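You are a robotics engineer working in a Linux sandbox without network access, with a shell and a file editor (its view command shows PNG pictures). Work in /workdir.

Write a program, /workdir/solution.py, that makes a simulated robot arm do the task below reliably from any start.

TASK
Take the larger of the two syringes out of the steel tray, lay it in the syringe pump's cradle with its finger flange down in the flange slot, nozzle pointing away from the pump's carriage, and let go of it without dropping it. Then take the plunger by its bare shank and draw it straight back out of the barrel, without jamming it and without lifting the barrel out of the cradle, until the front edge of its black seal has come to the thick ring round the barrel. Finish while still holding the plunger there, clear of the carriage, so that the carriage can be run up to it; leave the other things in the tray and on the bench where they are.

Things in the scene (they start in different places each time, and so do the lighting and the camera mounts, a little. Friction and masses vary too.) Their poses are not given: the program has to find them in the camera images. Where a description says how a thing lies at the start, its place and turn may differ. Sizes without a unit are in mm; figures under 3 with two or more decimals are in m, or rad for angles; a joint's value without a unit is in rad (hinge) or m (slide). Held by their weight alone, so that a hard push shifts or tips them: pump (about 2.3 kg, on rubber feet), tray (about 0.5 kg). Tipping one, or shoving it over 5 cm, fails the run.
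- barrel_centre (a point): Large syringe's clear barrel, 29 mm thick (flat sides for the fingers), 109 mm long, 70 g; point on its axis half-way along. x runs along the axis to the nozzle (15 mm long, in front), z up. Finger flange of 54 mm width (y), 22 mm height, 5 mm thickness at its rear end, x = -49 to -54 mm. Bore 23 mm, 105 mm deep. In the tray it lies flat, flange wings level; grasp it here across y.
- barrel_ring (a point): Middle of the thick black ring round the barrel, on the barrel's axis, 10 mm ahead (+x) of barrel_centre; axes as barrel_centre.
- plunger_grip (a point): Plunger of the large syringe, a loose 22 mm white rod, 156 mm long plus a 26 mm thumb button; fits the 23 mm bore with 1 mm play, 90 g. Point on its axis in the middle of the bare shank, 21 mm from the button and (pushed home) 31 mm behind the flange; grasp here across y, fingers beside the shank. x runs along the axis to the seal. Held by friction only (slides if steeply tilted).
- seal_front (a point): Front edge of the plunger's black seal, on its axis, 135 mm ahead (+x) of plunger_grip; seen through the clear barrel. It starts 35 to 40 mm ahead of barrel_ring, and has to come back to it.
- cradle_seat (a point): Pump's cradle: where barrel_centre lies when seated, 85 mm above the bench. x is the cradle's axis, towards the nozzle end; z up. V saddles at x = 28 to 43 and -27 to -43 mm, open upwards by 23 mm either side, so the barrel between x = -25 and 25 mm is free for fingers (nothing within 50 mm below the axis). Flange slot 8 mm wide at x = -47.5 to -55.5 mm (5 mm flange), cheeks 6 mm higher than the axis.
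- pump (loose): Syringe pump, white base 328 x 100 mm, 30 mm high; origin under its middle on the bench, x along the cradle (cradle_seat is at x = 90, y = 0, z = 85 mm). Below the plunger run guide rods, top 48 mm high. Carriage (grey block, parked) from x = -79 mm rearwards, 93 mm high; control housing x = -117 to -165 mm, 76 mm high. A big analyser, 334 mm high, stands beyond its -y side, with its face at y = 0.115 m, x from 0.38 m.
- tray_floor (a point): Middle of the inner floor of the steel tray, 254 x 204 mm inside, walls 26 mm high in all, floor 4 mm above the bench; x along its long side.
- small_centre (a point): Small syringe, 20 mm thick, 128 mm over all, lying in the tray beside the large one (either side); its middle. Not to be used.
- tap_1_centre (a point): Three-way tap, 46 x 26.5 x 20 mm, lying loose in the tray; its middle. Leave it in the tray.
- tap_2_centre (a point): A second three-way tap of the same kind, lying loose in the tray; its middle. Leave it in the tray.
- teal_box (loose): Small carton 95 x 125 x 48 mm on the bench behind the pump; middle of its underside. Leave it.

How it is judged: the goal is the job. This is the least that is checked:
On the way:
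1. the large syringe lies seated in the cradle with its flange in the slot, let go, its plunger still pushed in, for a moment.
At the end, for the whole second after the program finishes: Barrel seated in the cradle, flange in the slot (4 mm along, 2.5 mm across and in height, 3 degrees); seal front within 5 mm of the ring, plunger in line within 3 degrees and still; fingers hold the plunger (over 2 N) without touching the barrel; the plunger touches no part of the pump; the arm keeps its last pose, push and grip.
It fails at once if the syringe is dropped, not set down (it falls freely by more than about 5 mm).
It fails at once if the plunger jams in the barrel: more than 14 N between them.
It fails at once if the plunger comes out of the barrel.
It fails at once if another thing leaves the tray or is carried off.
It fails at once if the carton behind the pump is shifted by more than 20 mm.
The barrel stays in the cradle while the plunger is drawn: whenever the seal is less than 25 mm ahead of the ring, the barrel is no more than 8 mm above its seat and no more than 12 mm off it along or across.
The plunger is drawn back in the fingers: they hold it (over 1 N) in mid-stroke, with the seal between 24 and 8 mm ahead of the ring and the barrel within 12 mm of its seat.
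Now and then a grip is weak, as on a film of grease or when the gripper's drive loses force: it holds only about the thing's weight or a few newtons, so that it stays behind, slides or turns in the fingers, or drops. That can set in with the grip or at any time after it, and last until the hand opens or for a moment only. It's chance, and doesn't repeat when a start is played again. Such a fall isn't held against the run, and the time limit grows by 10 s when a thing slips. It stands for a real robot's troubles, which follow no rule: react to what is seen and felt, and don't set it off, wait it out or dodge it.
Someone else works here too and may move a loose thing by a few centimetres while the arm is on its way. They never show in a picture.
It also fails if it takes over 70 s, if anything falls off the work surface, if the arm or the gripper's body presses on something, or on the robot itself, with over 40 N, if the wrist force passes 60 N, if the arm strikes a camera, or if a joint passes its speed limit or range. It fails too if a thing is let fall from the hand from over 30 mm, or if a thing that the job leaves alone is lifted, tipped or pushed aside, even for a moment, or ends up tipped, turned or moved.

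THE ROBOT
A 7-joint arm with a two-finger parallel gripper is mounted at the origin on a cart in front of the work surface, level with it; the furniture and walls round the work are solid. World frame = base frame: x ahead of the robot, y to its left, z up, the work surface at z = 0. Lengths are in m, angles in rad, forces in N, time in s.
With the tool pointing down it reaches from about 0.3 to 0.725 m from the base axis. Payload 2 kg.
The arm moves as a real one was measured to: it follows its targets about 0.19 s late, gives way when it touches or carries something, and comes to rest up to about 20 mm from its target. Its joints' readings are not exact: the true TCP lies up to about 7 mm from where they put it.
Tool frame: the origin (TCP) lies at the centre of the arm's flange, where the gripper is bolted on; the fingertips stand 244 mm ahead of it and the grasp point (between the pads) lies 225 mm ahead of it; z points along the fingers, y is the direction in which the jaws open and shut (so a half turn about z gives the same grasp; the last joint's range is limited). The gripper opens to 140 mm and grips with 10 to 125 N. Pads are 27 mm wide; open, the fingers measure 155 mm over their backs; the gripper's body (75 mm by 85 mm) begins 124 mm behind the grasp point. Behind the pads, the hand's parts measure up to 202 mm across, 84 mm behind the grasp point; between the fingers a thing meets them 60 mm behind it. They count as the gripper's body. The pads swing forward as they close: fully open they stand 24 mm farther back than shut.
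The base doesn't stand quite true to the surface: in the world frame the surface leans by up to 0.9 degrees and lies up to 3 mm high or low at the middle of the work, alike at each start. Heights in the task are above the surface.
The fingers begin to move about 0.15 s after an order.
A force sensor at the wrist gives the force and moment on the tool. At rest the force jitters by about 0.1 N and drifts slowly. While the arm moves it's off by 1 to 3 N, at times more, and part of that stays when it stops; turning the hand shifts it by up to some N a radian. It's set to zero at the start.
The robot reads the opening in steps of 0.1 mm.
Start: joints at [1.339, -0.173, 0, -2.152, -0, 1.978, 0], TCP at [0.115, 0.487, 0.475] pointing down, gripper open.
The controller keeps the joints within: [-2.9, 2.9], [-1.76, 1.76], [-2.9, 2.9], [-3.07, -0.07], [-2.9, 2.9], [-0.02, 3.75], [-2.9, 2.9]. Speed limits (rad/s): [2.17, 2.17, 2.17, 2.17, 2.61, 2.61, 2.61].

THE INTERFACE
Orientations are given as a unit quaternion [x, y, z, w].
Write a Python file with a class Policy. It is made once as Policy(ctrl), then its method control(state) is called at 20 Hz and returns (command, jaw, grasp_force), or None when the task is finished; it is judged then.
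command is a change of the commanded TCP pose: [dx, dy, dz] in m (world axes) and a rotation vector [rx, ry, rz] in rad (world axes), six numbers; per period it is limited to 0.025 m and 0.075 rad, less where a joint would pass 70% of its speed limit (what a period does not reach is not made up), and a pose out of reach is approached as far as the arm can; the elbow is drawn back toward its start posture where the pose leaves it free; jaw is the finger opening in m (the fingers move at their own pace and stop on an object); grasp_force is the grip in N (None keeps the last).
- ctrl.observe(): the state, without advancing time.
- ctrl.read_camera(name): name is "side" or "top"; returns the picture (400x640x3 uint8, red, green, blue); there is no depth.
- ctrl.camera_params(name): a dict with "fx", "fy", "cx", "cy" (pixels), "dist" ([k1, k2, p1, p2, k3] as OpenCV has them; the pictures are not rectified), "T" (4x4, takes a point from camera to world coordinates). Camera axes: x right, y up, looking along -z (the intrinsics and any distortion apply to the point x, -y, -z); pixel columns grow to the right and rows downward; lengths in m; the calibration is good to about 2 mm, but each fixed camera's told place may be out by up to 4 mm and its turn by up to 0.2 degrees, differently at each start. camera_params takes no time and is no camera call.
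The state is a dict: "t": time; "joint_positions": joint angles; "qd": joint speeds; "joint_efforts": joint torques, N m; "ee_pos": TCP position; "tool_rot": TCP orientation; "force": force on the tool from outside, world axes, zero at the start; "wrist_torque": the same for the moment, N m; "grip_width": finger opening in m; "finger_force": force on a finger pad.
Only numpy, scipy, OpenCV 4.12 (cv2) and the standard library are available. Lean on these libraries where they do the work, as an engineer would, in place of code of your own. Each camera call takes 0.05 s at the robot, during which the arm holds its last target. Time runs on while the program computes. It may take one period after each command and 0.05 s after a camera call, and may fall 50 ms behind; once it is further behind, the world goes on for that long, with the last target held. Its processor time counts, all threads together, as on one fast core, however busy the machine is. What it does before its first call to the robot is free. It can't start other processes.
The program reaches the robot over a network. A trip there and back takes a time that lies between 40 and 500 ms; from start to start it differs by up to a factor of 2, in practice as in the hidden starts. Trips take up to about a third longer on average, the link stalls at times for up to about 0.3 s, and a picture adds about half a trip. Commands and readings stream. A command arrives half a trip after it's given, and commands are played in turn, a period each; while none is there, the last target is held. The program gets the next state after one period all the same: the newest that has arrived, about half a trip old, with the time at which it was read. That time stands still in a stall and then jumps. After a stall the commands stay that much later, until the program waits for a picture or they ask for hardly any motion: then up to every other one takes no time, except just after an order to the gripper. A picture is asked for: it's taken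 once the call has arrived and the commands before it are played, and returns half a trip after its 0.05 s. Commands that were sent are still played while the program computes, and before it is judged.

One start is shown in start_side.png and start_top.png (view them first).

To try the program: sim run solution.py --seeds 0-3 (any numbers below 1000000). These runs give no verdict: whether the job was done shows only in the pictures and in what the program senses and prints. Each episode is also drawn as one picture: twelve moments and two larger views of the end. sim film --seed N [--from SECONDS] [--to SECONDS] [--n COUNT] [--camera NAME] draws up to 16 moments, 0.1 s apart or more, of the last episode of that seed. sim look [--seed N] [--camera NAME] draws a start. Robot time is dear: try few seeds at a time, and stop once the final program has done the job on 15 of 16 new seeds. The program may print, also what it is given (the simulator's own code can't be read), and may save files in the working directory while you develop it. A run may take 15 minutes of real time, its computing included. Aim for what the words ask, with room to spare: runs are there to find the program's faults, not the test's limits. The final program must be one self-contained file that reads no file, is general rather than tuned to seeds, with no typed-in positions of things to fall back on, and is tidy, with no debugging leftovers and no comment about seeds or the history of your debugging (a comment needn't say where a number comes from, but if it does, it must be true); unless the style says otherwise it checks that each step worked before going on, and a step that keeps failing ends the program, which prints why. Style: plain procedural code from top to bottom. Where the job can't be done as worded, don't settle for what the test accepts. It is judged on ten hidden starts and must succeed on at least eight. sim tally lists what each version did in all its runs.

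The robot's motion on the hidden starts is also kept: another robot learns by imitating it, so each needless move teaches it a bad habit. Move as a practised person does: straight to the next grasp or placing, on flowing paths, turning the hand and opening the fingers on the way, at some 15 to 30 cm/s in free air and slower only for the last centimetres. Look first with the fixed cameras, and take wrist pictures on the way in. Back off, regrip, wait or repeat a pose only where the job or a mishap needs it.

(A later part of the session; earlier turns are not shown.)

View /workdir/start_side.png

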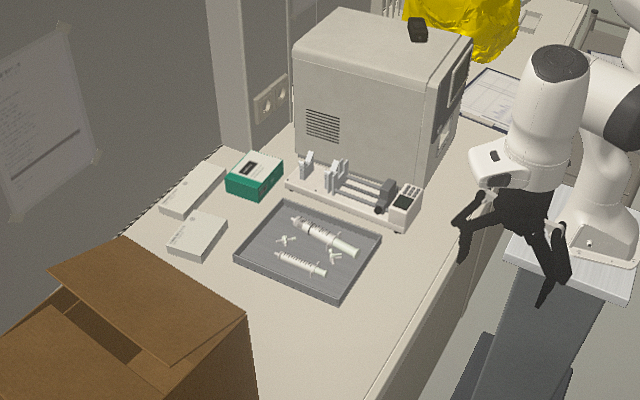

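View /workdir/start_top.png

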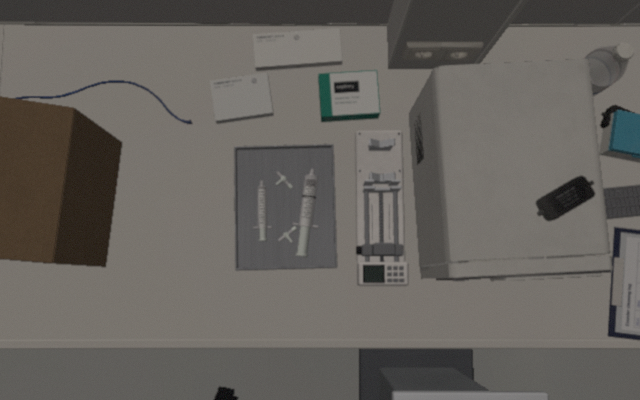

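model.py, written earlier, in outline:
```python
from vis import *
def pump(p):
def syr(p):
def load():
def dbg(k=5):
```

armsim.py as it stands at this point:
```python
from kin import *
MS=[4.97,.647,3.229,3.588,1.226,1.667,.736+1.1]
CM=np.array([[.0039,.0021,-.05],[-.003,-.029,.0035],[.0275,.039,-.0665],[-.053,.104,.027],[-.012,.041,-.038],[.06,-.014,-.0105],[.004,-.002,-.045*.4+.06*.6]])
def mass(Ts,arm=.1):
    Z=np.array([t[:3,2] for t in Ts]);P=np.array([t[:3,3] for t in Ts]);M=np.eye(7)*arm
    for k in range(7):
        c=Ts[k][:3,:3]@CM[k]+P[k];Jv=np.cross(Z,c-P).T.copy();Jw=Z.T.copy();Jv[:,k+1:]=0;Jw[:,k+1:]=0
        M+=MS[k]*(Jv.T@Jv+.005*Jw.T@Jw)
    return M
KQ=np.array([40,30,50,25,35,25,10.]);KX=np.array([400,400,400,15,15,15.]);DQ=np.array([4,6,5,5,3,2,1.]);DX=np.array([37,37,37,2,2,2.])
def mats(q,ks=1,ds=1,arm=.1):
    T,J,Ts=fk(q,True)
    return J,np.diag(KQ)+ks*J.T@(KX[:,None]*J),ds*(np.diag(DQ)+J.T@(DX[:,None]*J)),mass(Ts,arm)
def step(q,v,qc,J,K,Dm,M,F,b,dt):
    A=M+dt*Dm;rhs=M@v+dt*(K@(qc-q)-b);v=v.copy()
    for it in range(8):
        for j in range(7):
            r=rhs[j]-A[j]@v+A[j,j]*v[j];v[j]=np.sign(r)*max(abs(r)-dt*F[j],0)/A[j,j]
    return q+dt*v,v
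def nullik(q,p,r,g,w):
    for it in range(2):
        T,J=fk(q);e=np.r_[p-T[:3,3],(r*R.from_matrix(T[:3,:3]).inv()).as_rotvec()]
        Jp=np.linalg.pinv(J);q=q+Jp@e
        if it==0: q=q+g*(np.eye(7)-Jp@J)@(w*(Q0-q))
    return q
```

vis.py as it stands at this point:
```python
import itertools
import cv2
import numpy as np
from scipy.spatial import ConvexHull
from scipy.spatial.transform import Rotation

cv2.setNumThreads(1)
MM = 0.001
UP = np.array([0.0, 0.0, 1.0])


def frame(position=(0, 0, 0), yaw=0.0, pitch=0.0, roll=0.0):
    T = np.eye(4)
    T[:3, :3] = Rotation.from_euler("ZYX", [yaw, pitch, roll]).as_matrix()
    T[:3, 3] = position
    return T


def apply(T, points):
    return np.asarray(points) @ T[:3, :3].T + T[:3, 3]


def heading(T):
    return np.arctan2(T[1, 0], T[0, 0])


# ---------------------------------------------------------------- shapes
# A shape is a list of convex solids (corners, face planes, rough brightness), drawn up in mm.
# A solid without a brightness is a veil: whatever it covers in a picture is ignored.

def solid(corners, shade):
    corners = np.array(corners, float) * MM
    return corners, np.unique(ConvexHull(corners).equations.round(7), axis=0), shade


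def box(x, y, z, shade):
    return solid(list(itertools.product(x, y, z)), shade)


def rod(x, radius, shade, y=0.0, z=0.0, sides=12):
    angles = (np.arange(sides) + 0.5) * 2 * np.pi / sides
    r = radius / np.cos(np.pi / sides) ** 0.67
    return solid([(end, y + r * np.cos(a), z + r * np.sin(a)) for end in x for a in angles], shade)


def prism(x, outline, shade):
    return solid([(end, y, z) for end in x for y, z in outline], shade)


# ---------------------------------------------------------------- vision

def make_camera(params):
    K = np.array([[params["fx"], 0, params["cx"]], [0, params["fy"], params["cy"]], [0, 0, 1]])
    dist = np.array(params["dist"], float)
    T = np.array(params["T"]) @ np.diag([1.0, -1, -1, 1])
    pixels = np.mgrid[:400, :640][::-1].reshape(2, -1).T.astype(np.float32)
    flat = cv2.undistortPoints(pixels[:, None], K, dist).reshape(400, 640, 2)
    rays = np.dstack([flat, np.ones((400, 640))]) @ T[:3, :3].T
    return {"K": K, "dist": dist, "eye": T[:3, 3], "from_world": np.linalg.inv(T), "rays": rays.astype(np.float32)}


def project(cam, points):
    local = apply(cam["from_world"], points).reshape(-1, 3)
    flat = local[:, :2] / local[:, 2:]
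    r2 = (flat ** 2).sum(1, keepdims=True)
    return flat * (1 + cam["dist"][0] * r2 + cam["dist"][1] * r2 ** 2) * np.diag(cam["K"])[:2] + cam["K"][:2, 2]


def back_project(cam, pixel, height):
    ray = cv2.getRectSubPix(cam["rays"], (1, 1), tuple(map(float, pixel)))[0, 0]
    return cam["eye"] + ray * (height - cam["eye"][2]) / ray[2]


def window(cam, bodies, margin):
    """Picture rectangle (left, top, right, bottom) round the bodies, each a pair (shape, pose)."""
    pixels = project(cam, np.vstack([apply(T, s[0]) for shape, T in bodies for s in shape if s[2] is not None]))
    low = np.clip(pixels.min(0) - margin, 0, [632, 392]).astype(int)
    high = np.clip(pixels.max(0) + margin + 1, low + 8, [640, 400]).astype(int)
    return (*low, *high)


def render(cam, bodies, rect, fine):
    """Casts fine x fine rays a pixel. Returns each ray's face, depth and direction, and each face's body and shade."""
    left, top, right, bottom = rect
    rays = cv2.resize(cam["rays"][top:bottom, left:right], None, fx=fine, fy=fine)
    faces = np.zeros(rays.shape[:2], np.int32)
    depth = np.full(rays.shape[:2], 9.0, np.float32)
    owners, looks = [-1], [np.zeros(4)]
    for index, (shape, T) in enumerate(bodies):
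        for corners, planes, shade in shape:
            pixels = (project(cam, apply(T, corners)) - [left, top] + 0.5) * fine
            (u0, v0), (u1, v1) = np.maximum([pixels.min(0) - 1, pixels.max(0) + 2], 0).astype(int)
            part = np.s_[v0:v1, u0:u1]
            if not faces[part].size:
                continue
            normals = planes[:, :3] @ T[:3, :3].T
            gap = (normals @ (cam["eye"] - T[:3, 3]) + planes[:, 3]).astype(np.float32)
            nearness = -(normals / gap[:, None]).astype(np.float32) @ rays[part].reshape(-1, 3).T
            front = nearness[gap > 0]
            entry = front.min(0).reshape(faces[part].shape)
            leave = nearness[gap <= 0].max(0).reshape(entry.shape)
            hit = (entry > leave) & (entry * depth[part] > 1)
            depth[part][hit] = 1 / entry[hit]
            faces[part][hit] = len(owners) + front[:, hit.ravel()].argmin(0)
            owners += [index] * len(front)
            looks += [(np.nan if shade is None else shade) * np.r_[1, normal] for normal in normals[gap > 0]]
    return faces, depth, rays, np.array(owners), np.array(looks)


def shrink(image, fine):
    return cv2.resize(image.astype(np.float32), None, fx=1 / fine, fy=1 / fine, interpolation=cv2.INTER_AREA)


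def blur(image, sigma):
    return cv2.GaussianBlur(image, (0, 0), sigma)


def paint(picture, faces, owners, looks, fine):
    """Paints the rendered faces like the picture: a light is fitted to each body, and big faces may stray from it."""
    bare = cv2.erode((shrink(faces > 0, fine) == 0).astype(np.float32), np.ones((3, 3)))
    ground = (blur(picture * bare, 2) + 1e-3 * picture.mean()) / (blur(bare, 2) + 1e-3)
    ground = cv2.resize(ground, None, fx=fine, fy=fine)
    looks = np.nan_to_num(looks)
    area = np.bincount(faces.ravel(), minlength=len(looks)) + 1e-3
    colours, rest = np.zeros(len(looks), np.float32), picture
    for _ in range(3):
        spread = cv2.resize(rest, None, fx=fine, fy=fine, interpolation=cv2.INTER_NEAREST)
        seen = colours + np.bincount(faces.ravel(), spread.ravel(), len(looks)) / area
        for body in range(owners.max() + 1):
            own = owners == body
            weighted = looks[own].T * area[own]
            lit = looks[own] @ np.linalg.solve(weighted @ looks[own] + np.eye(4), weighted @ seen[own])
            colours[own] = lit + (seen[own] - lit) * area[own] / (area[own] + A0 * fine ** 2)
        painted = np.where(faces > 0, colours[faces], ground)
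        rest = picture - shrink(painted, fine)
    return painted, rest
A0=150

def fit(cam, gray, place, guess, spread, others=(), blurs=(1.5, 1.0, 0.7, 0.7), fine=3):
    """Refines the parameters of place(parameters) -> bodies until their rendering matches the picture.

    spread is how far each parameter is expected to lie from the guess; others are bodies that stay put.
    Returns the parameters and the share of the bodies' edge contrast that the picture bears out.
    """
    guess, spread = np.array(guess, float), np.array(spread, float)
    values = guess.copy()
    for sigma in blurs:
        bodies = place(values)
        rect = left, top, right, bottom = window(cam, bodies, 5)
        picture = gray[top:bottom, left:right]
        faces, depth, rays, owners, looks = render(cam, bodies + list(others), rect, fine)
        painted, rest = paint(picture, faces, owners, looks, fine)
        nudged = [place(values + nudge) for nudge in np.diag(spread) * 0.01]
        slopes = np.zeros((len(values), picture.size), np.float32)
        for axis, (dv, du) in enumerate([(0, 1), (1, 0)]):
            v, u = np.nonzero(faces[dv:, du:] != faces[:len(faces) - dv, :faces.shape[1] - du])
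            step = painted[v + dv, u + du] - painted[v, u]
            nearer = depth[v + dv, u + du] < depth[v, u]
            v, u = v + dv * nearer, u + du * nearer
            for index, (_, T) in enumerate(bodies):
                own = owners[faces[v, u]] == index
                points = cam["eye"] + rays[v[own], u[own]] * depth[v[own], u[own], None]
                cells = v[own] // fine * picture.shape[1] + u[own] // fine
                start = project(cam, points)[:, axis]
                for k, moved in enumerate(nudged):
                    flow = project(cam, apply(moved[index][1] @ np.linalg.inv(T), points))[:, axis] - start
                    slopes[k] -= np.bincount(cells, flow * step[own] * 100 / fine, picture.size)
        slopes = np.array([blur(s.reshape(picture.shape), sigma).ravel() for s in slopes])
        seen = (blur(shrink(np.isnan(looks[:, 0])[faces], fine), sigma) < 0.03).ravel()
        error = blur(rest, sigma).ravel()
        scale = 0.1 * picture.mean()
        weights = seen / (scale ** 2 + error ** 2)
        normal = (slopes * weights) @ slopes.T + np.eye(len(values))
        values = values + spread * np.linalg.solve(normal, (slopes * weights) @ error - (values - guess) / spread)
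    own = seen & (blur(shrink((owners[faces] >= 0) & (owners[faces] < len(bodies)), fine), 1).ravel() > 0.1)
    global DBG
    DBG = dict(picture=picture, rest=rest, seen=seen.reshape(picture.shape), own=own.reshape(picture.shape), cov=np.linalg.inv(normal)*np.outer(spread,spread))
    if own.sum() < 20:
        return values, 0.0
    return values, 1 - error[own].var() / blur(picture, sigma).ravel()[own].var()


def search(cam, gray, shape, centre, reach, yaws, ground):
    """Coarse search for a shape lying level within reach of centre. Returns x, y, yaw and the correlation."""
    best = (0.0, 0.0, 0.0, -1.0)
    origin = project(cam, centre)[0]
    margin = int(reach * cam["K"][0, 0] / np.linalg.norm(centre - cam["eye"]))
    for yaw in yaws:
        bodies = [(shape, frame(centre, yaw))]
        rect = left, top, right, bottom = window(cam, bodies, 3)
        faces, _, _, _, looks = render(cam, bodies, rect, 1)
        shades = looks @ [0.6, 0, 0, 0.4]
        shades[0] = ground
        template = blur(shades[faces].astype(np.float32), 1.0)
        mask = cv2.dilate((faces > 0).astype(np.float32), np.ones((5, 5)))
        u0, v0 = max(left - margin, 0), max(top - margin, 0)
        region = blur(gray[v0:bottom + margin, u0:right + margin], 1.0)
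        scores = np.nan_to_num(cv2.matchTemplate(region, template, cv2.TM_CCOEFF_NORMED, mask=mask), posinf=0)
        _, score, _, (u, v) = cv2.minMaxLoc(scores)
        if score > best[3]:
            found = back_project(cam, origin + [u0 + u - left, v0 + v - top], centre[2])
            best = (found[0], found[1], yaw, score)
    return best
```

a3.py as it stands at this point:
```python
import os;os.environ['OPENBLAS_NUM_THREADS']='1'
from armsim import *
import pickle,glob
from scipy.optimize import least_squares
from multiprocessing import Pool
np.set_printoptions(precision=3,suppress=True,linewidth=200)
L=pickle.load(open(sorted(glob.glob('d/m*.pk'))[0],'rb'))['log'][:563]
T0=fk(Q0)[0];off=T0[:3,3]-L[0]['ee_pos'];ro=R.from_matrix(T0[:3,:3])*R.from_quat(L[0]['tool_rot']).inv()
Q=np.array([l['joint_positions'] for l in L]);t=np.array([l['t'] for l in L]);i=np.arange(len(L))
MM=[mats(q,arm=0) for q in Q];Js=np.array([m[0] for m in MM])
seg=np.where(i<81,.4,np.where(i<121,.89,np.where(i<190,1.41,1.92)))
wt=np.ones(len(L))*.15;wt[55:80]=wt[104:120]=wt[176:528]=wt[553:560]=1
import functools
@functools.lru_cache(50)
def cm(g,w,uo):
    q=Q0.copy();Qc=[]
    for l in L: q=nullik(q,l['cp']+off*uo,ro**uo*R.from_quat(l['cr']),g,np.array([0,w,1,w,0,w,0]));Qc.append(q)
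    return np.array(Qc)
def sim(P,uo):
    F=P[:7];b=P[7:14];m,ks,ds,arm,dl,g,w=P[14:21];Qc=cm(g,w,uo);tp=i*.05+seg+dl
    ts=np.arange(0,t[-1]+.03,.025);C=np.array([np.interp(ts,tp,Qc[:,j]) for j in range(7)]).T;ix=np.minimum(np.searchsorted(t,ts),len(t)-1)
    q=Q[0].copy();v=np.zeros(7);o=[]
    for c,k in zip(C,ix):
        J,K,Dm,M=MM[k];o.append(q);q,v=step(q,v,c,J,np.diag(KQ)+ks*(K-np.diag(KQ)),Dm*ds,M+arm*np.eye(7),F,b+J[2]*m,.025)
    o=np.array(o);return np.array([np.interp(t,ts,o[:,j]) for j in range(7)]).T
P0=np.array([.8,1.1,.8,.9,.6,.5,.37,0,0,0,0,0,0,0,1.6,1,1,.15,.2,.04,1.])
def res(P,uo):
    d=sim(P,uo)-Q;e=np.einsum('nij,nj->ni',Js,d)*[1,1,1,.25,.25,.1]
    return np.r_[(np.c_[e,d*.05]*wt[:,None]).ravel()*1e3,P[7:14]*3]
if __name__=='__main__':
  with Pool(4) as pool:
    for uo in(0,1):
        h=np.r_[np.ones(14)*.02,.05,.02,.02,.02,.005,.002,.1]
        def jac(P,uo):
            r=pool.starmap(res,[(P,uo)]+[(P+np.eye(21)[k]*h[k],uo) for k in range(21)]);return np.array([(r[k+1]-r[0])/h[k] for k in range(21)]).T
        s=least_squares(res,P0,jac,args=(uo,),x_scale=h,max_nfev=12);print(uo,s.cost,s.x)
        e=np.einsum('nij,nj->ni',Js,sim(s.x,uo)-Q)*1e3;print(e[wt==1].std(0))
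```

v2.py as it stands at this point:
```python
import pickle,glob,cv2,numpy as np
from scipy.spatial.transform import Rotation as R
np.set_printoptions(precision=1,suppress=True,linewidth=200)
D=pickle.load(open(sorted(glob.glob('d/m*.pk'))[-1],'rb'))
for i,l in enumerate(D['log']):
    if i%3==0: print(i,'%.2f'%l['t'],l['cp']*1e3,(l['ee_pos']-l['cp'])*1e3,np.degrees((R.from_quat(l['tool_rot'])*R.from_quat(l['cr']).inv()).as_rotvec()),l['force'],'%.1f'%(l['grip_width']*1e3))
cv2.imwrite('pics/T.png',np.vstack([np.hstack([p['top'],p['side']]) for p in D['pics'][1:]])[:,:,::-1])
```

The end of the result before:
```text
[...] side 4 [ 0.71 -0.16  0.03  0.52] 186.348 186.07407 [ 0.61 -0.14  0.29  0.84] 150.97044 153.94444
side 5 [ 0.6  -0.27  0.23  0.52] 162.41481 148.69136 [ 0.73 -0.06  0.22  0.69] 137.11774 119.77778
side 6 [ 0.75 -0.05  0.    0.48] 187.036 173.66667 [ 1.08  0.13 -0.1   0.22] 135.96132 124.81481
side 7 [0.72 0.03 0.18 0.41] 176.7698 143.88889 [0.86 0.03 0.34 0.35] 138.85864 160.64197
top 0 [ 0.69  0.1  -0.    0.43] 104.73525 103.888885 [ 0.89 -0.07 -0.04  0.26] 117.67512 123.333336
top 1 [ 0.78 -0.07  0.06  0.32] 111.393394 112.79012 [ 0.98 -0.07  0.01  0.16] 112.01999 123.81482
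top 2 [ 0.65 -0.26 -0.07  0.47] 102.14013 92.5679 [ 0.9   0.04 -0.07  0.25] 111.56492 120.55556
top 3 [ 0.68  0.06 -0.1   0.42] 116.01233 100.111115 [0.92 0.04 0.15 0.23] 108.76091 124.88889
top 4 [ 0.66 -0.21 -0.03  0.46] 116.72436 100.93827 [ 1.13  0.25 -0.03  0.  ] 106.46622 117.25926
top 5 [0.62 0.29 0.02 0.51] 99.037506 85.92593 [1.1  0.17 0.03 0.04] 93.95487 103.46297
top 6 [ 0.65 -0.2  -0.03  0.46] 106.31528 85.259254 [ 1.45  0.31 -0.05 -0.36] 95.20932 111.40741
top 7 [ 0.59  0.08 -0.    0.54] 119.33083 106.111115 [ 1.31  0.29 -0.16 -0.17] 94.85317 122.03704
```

```bash
cd /workdir; python3 - <<'E'
s=open('vis.py').read()
s=s.replace('owners, looks = [-1], [np.zeros(4)]','owners, shades = [-1], [0.0]')
s=s.replace('''            looks += [(np.nan if shade is None else shade) * np.r_[1, normal] for normal in normals[gap > 0]]
    return faces, depth, rays, np.array(owners), np.array(looks)''','''            shades += list((np.nan if shade is None else shade) * (0.6 + normals[gap > 0] @ LIGHT))
    return faces, depth, rays, np.array(owners), np.array(shades)''')
s=s.replace("UP =","LIGHT = np.array([-0.04, 0.06, 0.4])\nUP =")
a=s.index('def paint');b=s.index('def fit')
s=s[:a]+'''def paint(picture, faces, owners, shades, fine):
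    """Paints the rendered faces like the picture: each body is scaled in brightness, and big faces may stray from it."""
    bare = cv2.erode((shrink(faces > 0, fine) == 0).astype(np.float32), np.ones((ER, ER)))
    ground = (blur(picture * bare, GS) + 1e-4 * picture.mean()) / (blur(bare, GS) + 1e-4)
    ground = cv2.resize(ground, None, fx=fine, fy=fine)
    shades = np.nan_to_num(shades)
    area = np.bincount(faces.ravel(), minlength=len(shades)) + 1e-3
    colours, rest = np.zeros(len(shades), np.float32), picture
    for _ in range(3):
        spread = cv2.resize(rest, None, fx=fine, fy=fine, interpolation=cv2.INTER_NEAREST)
        seen = colours + np.bincount(faces.ravel(), spread.ravel(), len(shades)) / area
        gains = np.bincount(owners + 1, area * shades * seen) / (np.bincount(owners + 1, area * shades ** 2) + 1e-9)
        lit = shades * gains[owners + 1]
        colours = (lit + (seen - lit) * area / (area + A0 * fine ** 2)).astype(np.float32)
        painted = np.where(faces > 0, colours[faces], ground)
        rest = picture - shrink(painted, fine)
    return painted, rest
A0=150;ER=3;GS=2

'''+s[b:]
s=s.replace('owners, looks = render','owners, shades = render').replace('owners, looks, fine','owners, shades, fine').replace('np.isnan(looks[:, 0])','np.isnan(shades)')
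s=s.replace('''looks = render(cam, bodies, rect, 1)
        shades = looks @ [0.6, 0, 0, 0.4]
''','''shades = render(cam, bodies, rect, 1)
''')
open('vis.py','w').write(s)
E
cat > t6.py <<'E'
import os;os.environ['OPENBLAS_NUM_THREADS']='1'
from model import *
from shapes import *
import vis,pickle
from multiprocessing import Pool
np.set_printoptions(precision=2,suppress=True,linewidth=200)
init=pickle.load(open('d/init.pk','rb'));DD=load()
syp=lambda v:[(BARREL,frame([v[0],v[1],.0185],v[2])),(PLUNGER,frame([v[0],v[1],.0185],v[2])@frame([v[3],0,0]))]
pp=lambda v:[(PUMP,frame([v[0],v[1],0],v[2]))]
def one(a):
    vis.A0,vis.ER,vis.GS=a;rng=np.random.default_rng(0);o=[];sp=[]
    for k,D in enumerate(DD[:8]):
        m=[]
        for n in('side','top'):
            cam,g=D[n];w0=fit(cam,g,syp,init[k][n][1],[.01,.01,.05,.004],blurs=(1.5,1,1,.7,.7,.7,.7,.7))[0];m.append(w0)
            if n=='side':
                sp+=[fit(cam,g,syp,w0+rng.uniform(-1,1,4)*[.003,.003,.035,.002],[.01,.01,.05,.004],blurs=(1.5,1,.7,.7))[0]-w0 for i in range(4)]
        o.append(m[0]-m[1])
    o=np.array(o);o[:,:2]-=np.array([[1.7,-1.2],[-5.5,8.5],[2.3,-7.2],[1.3,8.8],[-4,3.7],[3,-6.7],[-7,-2.3],[-3.2,5.9]])*MM
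    s=[1e3,1e3,57.3,1e3];return a,'spread',np.std(sp,0)*s,'side-top',o.mean(0)*s,o.std(0)*s
with Pool(4) as p:
    for r in p.map(one,[(a,e,g) for a in(50,150,500,5000) for e,g in((1,2),(3,2),(5,2.5))]): print(*r)
E
python3 t6.py
```

```text
(50, 1, 2) spread [0.15 0.6  0.28 0.17] side-top [-0.15 -0.76  0.46 -0.26] [1.13 1.71 0.33 1.07]
(50, 3, 2) spread [0.14 0.46 0.26 0.15] side-top [-0.19 -0.54  0.42 -0.11] [1.06 1.72 0.3  0.89]
(50, 5, 2.5) spread [0.15 0.47 0.25 0.15] side-top [-0.14 -0.59  0.41 -0.11] [1.05 1.6  0.28 0.89]
(150, 1, 2) spread [0.17 0.39 0.2  0.18] side-top [-0.12 -0.66  0.49 -0.17] [1.12 1.56 0.35 1.15]
(150, 3, 2) spread [0.16 0.29 0.18 0.17] side-top [-0.13 -0.42  0.46 -0.12] [1.06 1.53 0.35 1.  ]
(150, 5, 2.5) spread [0.16 0.28 0.17 0.14] side-top [-0.09 -0.41  0.49 -0.07] [1.05 1.41 0.36 0.99]
(500, 1, 2) spread [0.18 0.28 0.16 0.18] side-top [-0.12 -0.63  0.53 -0.13] [1.1  1.46 0.36 1.13]
(500, 3, 2) spread [0.18 0.19 0.13 0.2 ] side-top [-0.12 -0.38  0.5  -0.07] [1.05 1.43 0.38 1.03]
(500, 5, 2.5) spread [0.19 0.18 0.11 0.2 ] side-top [-0.07 -0.35  0.54 -0.06] [1.07 1.32 0.39 1.06]
(5000, 1, 2) spread [0.19 0.23 0.14 0.2 ] side-top [-0.11 -0.63  0.54 -0.12] [1.08 1.42 0.38 1.1 ]
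(5000, 3, 2) spread [0.2  0.16 0.11 0.22] side-top [-0.12 -0.36  0.53 -0.04] [1.04 1.38 0.4  1.02]
(5000, 5, 2.5) spread [0.21 0.15 0.09 0.2 ] side-top [-0.06 -0.33  0.58 -0.03] [1.06 1.28 0.4  1.  ]
```

```bash
cd /workdir; sed -i 's/np.ones((ER, ER))/np.ones((5, 5))/; s/, GS)/, 2.5)/g; s/A0 \* fine/500 * fine/; /^A0=150/d' vis.py
cat > arm.py <<'E'
from vis import *
from types import SimpleNamespace
from scipy.optimize import brentq
from scipy.signal.windows import tukey
from scipy.interpolate import BPoly

# ---------------------------------------------------------------- arm
# "hand" is the frame at the grasp point with z back up the tool and y across the jaws.
# The arm acts like a soft spring with dry friction in each joint; these figures were fitted to its logged motion.

PERIOD = 0.05
LINKS = [(0, 0.333, 0), (0, 0, -1), (0, 0.316, 1), (0.0825, 0, 1), (-0.0825, 0.384, -1), (0, 0, 1), (0.088, 0.107, 1)]
HOME = np.array([1.339, -0.173, 0, -2.152, 0, 1.978, 0])
TCP_TO_HAND = frame((0, 0, 0.225), roll=np.pi)
JOINT_STIFFNESS, TOOL_STIFFNESS = np.diag([40, 30, 50, 25, 35, 25, 10]), np.diag([352] * 3 + [13.2] * 3)
JOINT_DAMPING, TOOL_DAMPING = np.diag([5, 7.5, 6.3, 6.3, 3.8, 2.5, 1.3]), np.diag([46] * 3 + [2.5] * 3)
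FRICTION = np.array([0.75, 1.16, 0.64, 0.80, 0.82, 0.60, 0.35])
TORQUE_BIAS = np.array([0.25, -0.02, 0.23, -0.13, 0.53, -0.05, -0.05])
SAG = 3.07                                                           # weight the arm leaves uncompensated, N
ELBOW_PULL = 0.028 * np.array([0, 2.3, 1, 2.3, 0, 2.3, 0])
LAG = 7                                                              # periods until a command shows in the readings


def kinematics(q):
    """TCP pose and Jacobian."""
    T, axes, origins = np.eye(4), [], []
    for (a, d, sa), c, s in zip(LINKS, np.cos(q), np.sin(q)):
        ca = 1 - abs(sa)
        T = T @ [[c, -s, 0, a], [s * ca, c * ca, -sa, -d * sa], [s * sa, c * sa, ca, d * ca], [0, 0, 0, 1]]
        axes.append(T[:3, 2])
        origins.append(T[:3, 3])
    return T, np.vstack([np.cross(axes, T[:3, 3] - origins).T, np.transpose(axes)])


def difference(goal, T):
    """Shift and rotation vector, in world axes, that take T to goal."""
    return np.r_[goal[:3, 3] - T[:3, 3], Rotation.from_matrix(goal[:3, :3] @ T[:3, :3].T).as_rotvec()]


def displaced(T, change):
    T = T.copy()
    T[:3, 3] += change[:3]
    if len(change) == 6:
        T[:3, :3] = Rotation.from_rotvec(change[3:]).as_matrix() @ T[:3, :3]
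    return T


def make_arm(ctrl):
    hand = kinematics(HOME)[0] @ TCP_TO_HAND
    return SimpleNamespace(ctrl=ctrl, state=None, hand=hand, goal=hand, jaw=0.14, grip=30.0, load=0.0,
                           planned=HOME, target=HOME, command=kinematics(HOME)[0], slip=np.zeros(7),
                           trim=np.zeros(6), history=[(hand, np.zeros(6))] * 2 * LAG,
                           forces=[np.zeros(3)] * 6, tare=np.zeros(3), hands=[hand] * 4, fresh=True)


def take_state(arm, state):
    arm.fresh = arm.state is None or state["t"] > arm.state["t"]
    arm.state = state
    tcp = frame(state["ee_pos"])
    tcp[:3, :3] = Rotation.from_quat(state["tool_rot"]).as_matrix()
    arm.hand = tcp @ TCP_TO_HAND
    if arm.fresh:
        arm.forces = arm.forces[1:] + [np.array(state["force"])]
        arm.hands = arm.hands[1:] + [arm.hand]


def felt(arm):
    return np.mean(arm.forces[-2:], 0) - arm.tare


def tare(arm):
    arm.tare = np.mean(arm.forces[-4:], 0)


def update_trim(arm):
    """Learns what the arm model misses from the slow part of the motion, across the direction of travel."""
    goal, trim = arm.history[-LAG]
    travel = difference(arm.history[-3][0], arm.history[-LAG - 4][0])
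    distance = np.linalg.norm(travel[:3])
    if not arm.fresh or distance > 0.035 or np.linalg.norm(travel[3:]) > 0.02:
        return
    error = difference(goal, arm.hand)
    error[:3] -= travel[:3] * (travel[:3] @ error[:3]) / (distance ** 2 + (0.7 * MM) ** 2)
    dead = np.array([0.15 * MM] * 3 + [0.002] * 3)
    error -= np.clip(error, -dead, dead)
    limit = np.array([0.008] * 3 + [0.03] * 3)
    arm.trim = np.clip(arm.trim + 0.2 * (trim + error - arm.trim), -limit, limit)


def step(arm, goal, learn=True):
    """One period's command: the pose whose spring pull overcomes friction, damping and load to take the hand to goal."""
    if learn:
        update_trim(arm)
    arm.goal = goal
    arm.history = arm.history[1:] + [(goal, arm.trim)]
    T, J = kinematics(arm.planned)
    needed = np.linalg.pinv(J) @ difference(displaced(goal, arm.trim) @ np.linalg.inv(TCP_TO_HAND), T)
    elbow = np.linalg.svd(J)[2][-1]
    compliance = np.linalg.inv(JOINT_STIFFNESS + J.T @ TOOL_STIFFNESS @ J)
    damping = (JOINT_DAMPING + J.T @ TOOL_DAMPING @ J) / PERIOD
    weight = TORQUE_BIAS + J[2] * (SAG + arm.load)
    target_elbow = np.linalg.svd(kinematics(arm.target)[1])[2][-1]
    drawn = arm.target + target_elbow * (target_elbow @ (ELBOW_PULL * (HOME - arm.target)))

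    def outcome(swing):
        change = needed + swing * elbow
        slip = np.clip(arm.slip + change / 0.0003, -1, 1)
        return change, slip, arm.planned + change + compliance @ (damping @ change + FRICTION * slip + weight)

    # The elbow's swing is the robot's choice: find the one that goes with the target it will pick.
    change, arm.slip, arm.target = outcome(brentq(lambda s: target_elbow @ (outcome(s)[2] - drawn), -1, 1, xtol=1e-6))
    arm.planned = arm.planned + change
    command = difference(kinematics(arm.target)[0], arm.command)
    command /= max(1, np.linalg.norm(command[:3]) / 0.024, np.linalg.norm(command[3:]) / 0.07)
    arm.command = displaced(arm.command, command)
    return command, arm.jaw, arm.grip


def path(start, goal, speed, via=()):
    """Poses, one a period, along a Bezier curve to goal, with a soft start and stop."""
    points = np.array([start[:3, 3], *via, goal[:3, 3]])
    curve = BPoly(points[:, None], [0, 1])(np.linspace(0, 1, 200))
    run = np.r_[0, np.cumsum(np.linalg.norm(np.diff(curve, axis=0), axis=1) + 1e-9)]
    turn = difference(goal, start)[3:]
    cruise = max(run[-1] / speed, np.linalg.norm(turn) / 0.8)
    ramp = min(0.25 + 1.2 * speed, 0.25 + cruise)
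    time = max(cruise, ramp) + ramp
    shares = np.cumsum(tukey(int(time / PERIOD) + 2, 2 * ramp / time)[1:-1])
    for share in shares / shares[-1]:
        position = [np.interp(share * run[-1], run, c) for c in curve.T]
        yield displaced(start, np.r_[position - points[0], turn * share])


def at_rest(arm):
    return np.linalg.norm(arm.hands[-1][:3, 3] - arm.hands[0][:3, 3]) < 0.6 * MM


def move(arm, goal, speed, via=(), within=1.0 * MM, stop=lambda: False):
    """Takes the hand to goal and lets it settle. Returns False if stop() cut that short."""
    for pose in path(arm.goal, goal, speed, via):
        if stop():
            return False
        yield step(arm, pose)
    for _ in range(30):
        if stop():
            return False
        if np.linalg.norm(difference(goal, arm.hand)[:3]) < within and (at_rest(arm) or within > 2 * MM):
            break
        yield step(arm, goal)
    return True
E
cat > t7.py <<'E'
import os;os.environ['OPENBLAS_NUM_THREADS']='1'
import armsim as A,kin,time
from arm import *
np.set_printoptions(precision=1,suppress=True,linewidth=200)
def run(seed,pert,delay):
    rng=np.random.default_rng(seed);F=FRICTION*(1+pert*rng.normal(size=7));b=TORQUE_BIAS+pert*rng.normal(size=7)*FRICTION
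    arm=make_arm(None);q=np.array([1.339,-.17037,0,-2.15584,0,1.978,0]);v=np.zeros(7);qc=HOME.copy();cmd=kinematics(HOME)[0];Qc=[qc]*delay;log=[]
    def job():
        for p,yaw,sp,via,w in(([.5,.42,.075],.1,.28,(),1.5),([.503,.418,.028],.1,.08,(),1),([.56,.21,.113],-.1,.25,([.503,.418,.17],[.56,.21,.17]),1.5),([.562,.209,.103],-.1,.05,(),.6),([.562,.209,.085],-.1,.025,(),1),([.484,.217,.085],-.1,.15,([.562,.209,.15],[.484,.217,.15]),.7),([.446,.221,.085],-.1,.03,(),.7)):
            n=len(log);yield from move(arm,frame(p,yaw),sp,via,w*MM);print('%.2f'%((len(log)-n)*.05),difference(arm.goal,arm.hand)*1e3,end=' | ')
    g=job();k=0
    while 1:
        T=kinematics(q)[0];take_state(arm,dict(t=k*.05,ee_pos=T[:3,3],tool_rot=Rotation.from_matrix(T[:3,:3]).as_quat(),force=np.zeros(3)));k+=1
        try:c=next(g)[0]
        except StopIteration:break
        cmd=displaced(cmd,c);qc=A.nullik(qc,cmd[:3,3],Rotation.from_matrix(cmd[:3,:3]),.028,np.array([0,2.3,1,2.3,0,2.3,0]));Qc.append(qc)
        J,K,D,M=A.mats(q,.88,1.26,.06)
        for i in range(4): q,v=A.step(q,v,Qc[-delay],J,K,D,M,F,b+J[2]*3.07,.0125)
        log.append((arm.goal[:3,3],(kinematics(q)[0]@TCP_TO_HAND)[:3,3],c))
    print();G,H,C=map(np.array,zip(*log));t=np.arange(len(G))*.05;Gd=G[np.maximum(np.arange(len(G))-delay+1,0)]
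    return [('err'+'xyz'[j],[(t,np.clip((H-Gd)[:,j]*1e3,-6,6))]) for j in range(3)]+[('cmd',[(t,C[:,j]*1e3) for j in range(3)])]
kin.plot(run(0,0,5)+run(1,.1,5),'pics/T.png',H=150);run(2,.1,7);run(3,.1,4)
E
python3 t7.py
```

View /workdir/pics/T.png

```text
3.45 [ 0.6  0.7  0.2 -1.  -1.8 -0.8] | 2.30 [ 0.4  0.4 -0.1 -0.1 -1.6 -0.9] | 3.10 [ 0.2 -0.3 -0.1  0.4 -0.3 -2.2] | 1.90 [ 0.3 -0.  -0.2  0.3 -0.2 -2. ] | 1.75 [ 0.2  0.1  0.8  0.9 -1.2 -2. ] | 2.55 [-0.1 -0.3 -0.5  0.7  0.8 -1.6] | 2.30 [ 0.5 -0.3 -0.3  0.4  1.3 -1.7] | 
3.60 [ 0.5  0.7  0.3 -1.3 -1.3 -0.1] | 2.10 [-0.1 -0.1 -0.9 -2.1  0.6 -0.1] | 2.85 [ 0.9 -1.  -0.6 -0.2 -0.4 -1.7] | 1.55 [ 0.4  0.   0.2  0.4 -1.1 -1.5] | 1.55 [ 0.1  0.1  1.   0.5 -1.4 -1.5] | 2.85 [-0.5 -0.3 -0.6  0.2  0.6 -0.8] | 3.05 [-0.2  0.6  0.5  0.5 -0.3 -1.3] | 
3.60 [-0.7 -0.3  0.5 -1.4 -1.8 -0.8] | 2.40 [-0.9 -0.7 -0.6 -3.1  2.5 -0.9] | 3.20 [ 1.5  1.  -0.1 -1.3 -1.4 -2.1] | 2.10 [-1.  -0.3 -0.6 -1.7  1.2 -1.2] | 2.50 [ 0.9  0.2 -0.3 -1.  -0.4 -1.2] | 2.85 [ 1.2 -0.3 -0.1 -0.2  0.2 -1. ] | 3.05 [ 0.7  1.2  0.3  0.8 -0.2 -1.7] | 
3.60 [-0.1  0.1 -0.5 -0.  -0.8  0.9] | 2.40 [ 0.2  0.  -0.9  0.2 -1.1  1.1] | 3.20 [ 0.3 -0.1 -1.4 -0.2  0.9 -2.1] | 1.90 [ 0.2  0.   0.5  0.3  0.3 -0.4] | 2.30 [ 0.1  0.   0.8  0.4  0.2 -0.5] | 2.80 [-0.3  0.2 -0.5 -0.4  1.3  0.2] | 2.80 [-0.   0.5 -0.2 -1.1 -0.4  1.6] |
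```

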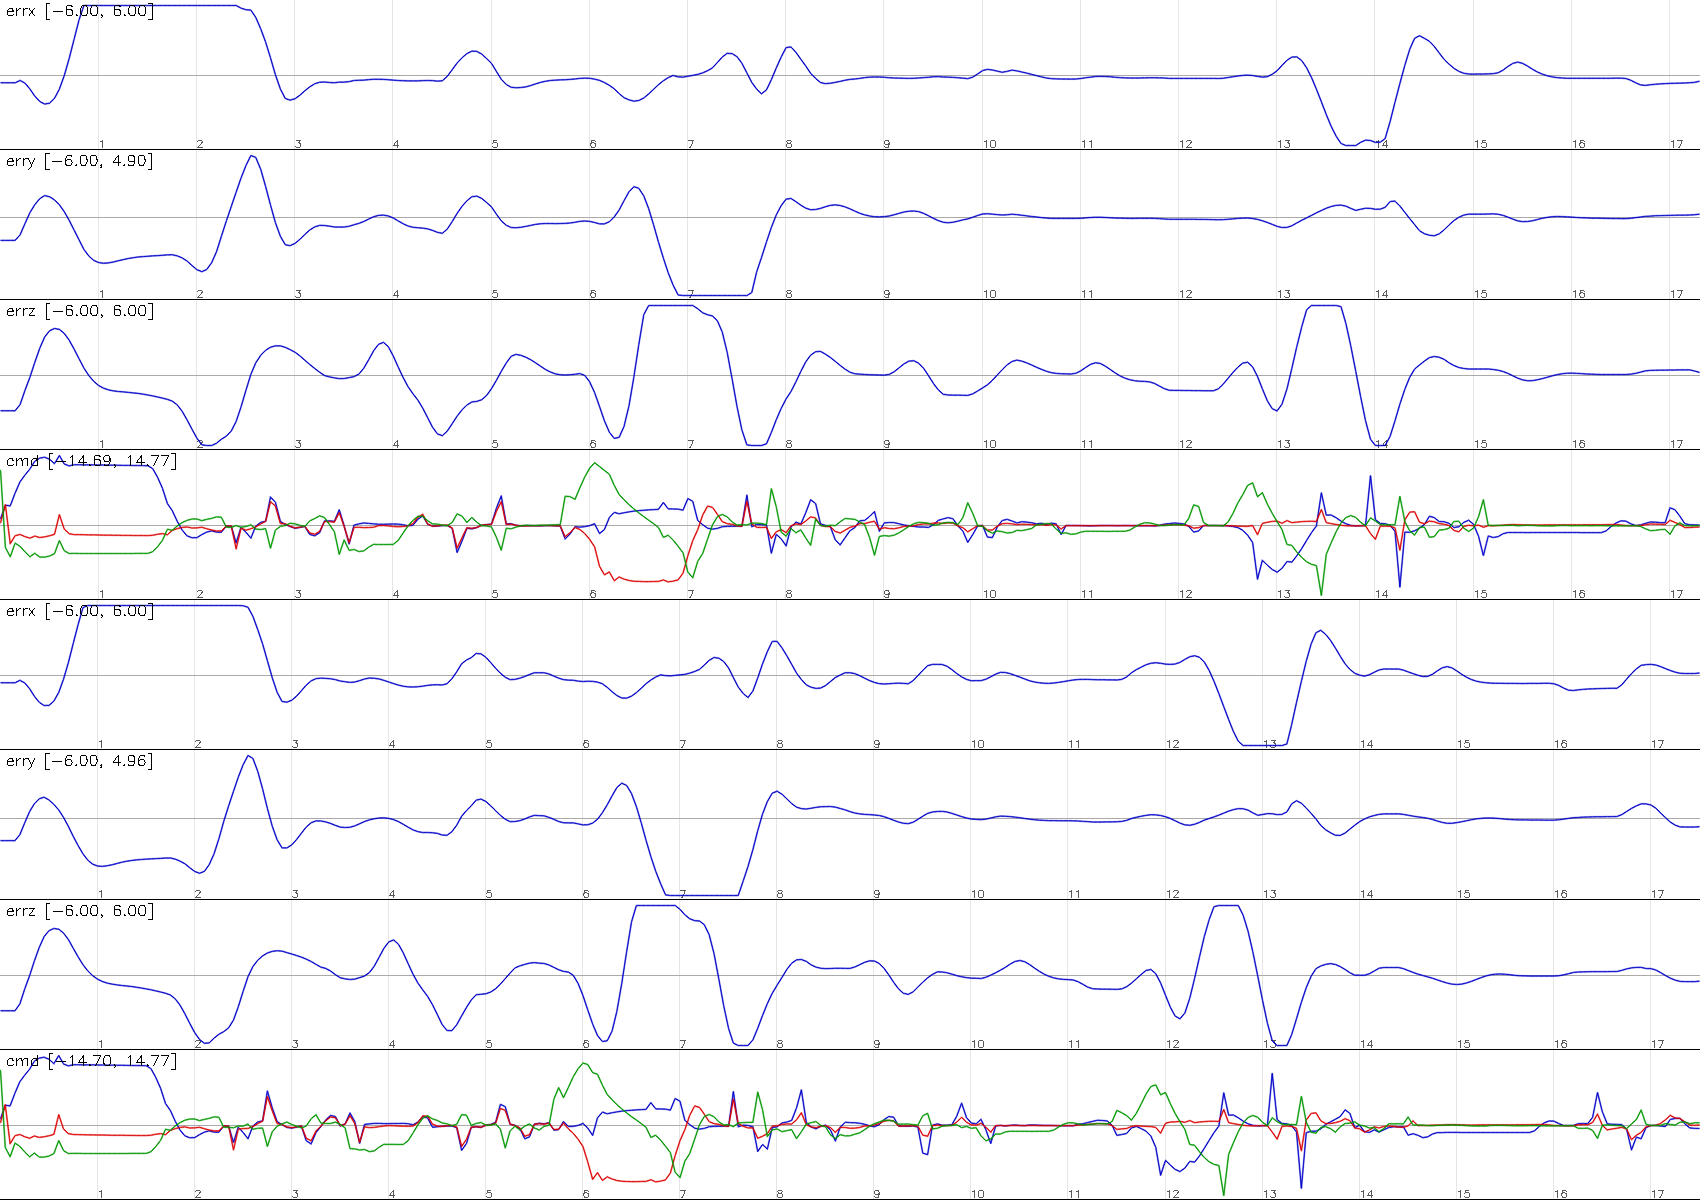

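```bash
cd /workdir; python3 - <<'E'
import armsim as A,kin,numpy as np
from scipy.spatial.transform import Rotation as R
X=[];Y=[]
for p in([.45,.45,.27],[.5,.35,.3],[.56,.2,.33],[.66,.17,.33],[.44,.22,.31]):
    q=kin.ik(np.array([.5,.3,0,-1.9,0,2.2,.5]),np.array(p),R.from_quat([1,0,0,0]),0,10);J,K,D,M=A.mats(q,arm=.06);P=np.linalg.pinv(J)
    print(np.diag(P.T@M@P).round(2))
    B=[np.diag(np.eye(7)[i]) for i in range(7)]+[J[:3].T@J[:3]];X.append(np.array([(P.T@b@P)[:,:3].ravel() for b in B]).T);Y.append((P.T@M@P)[:,:3].ravel())
from scipy.optimize import nnls
X=np.vstack(X);Y=np.concatenate(Y);x=nnls(X,Y)[0];print(x.round(2),(X@x-Y).std())
E
python3 - <<'E'
s=open('/workdir/arm.py').read()
s=s.replace("FRICTION = np","JOINT_INERTIA, TOOL_MASS = np.diag([0.3, 0.45, 0.3, 0.15, 0.06, 0.06, 0.06]), 4.3\nFRICTION = np")
s=s.replace("    weight = TORQUE_BIAS + J[2] * (SAG + arm.load)\n","""    goals = [g[:3, 3] for g, _ in arm.history[-3:]]
    acceleration = np.clip((goals[0] - 2 * goals[1] + goals[2]) / PERIOD ** 2, -1, 1)
    torque = TORQUE_BIAS + J[2] * (SAG + arm.load)
    torque += (JOINT_INERTIA @ np.linalg.pinv(J)[:, :3] + TOOL_MASS * J[:3].T) @ acceleration
""").replace("slip + weight)","slip + torque)")
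open('/workdir/arm.py','w').write(s)
E
python3 t7.py
```

View /workdir/pics/T.png

```text
[7.98 7.85 7.26 0.2  0.22 0.07]
[8.76 6.89 7.12 0.2  0.21 0.07]
[9.94 5.82 6.9  0.19 0.2  0.07]
[11.85  5.82  6.44  0.17  0.22  0.07]
[9.27 6.16 7.91 0.24 0.21 0.07]
[0.21 0.68 0.   0.01 0.5  0.11 0.06 4.94] 0.10188490127661645
3.35 [ 0.3  0.1 -0.4 -2.1  0.  -1.3] | 2.35 [ 0.1  0.1  0.  -1.6 -0.  -1.4] | 2.55 [-0.3 -0.4 -0.9 -1.1  0.4 -2.1] | 1.35 [-0.1  0.   0.5 -0.6 -0.2 -2. ] | 1.25 [-0.2  0.   0.1 -0.7 -0.  -2. ] | 2.60 [-0.3  0.5 -0.3 -0.1  0.1 -1.8] | 1.80 [ 0.4 -0.3 -0.4 -1.1  0.5 -1.5] | 
3.30 [ 0.  -0.2 -1.  -2.8  0.6 -1.1] | 2.40 [ 0.3  0.2  0.2 -1.2  0.  -1.1] | 2.50 [-0.3 -0.8 -0.8 -1.9  1.2 -2. ] | 1.05 [ 0.3  0.1  0.5 -1.5  0.3 -1.9] | 1.25 [ 0.1  0.2  0.2 -1.4  0.3 -1.7] | 2.40 [ 0.1  0.5  0.3 -0.5  0.2 -1.9] | 1.80 [ 0.5 -0.1 -0.2 -1.5  0.1 -0.7] | 
3.60 [-0.8 -0.9  0.3 -2.5 -1.  -2.2] | 2.40 [-0.9 -0.7 -0.4 -1.6  0.5 -2. ] | 3.20 [ 1.   0.3 -0.4 -1.4 -1.1 -1.5] | 2.10 [-1.4 -0.4 -0.3 -1.7  0.7 -1.5] | 1.85 [-0.2  0.   0.7 -0.7 -1.3 -1.5] | 2.85 [-0.3  1.1 -0.5 -0.1 -0.1 -0.8] | 3.05 [ 0.7  1.1  0.4  0.8 -1.3 -1.8] | 
3.25 [ 0.1  0.2  0.5 -0.3  1.   0.4] | 2.40 [ 0.2  0.1 -1.2 -0.3  0.6  0.3] | 2.65 [ 0.3  0.2 -1.3 -0.1 -0.3 -2.4] | 2.10 [ 0.3  0.1 -1.3 -0.1 -0.1 -0.6] | 2.50 [ 0.3  0.1 -1.2  0.3 -0.5 -0.7] | 2.60 [-0.2 -0.2  0.3 -0.2 -0.3 -0.6] | 3.05 [-0.  -0.   1.4 -1.4 -1.5 -0.1] |
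```

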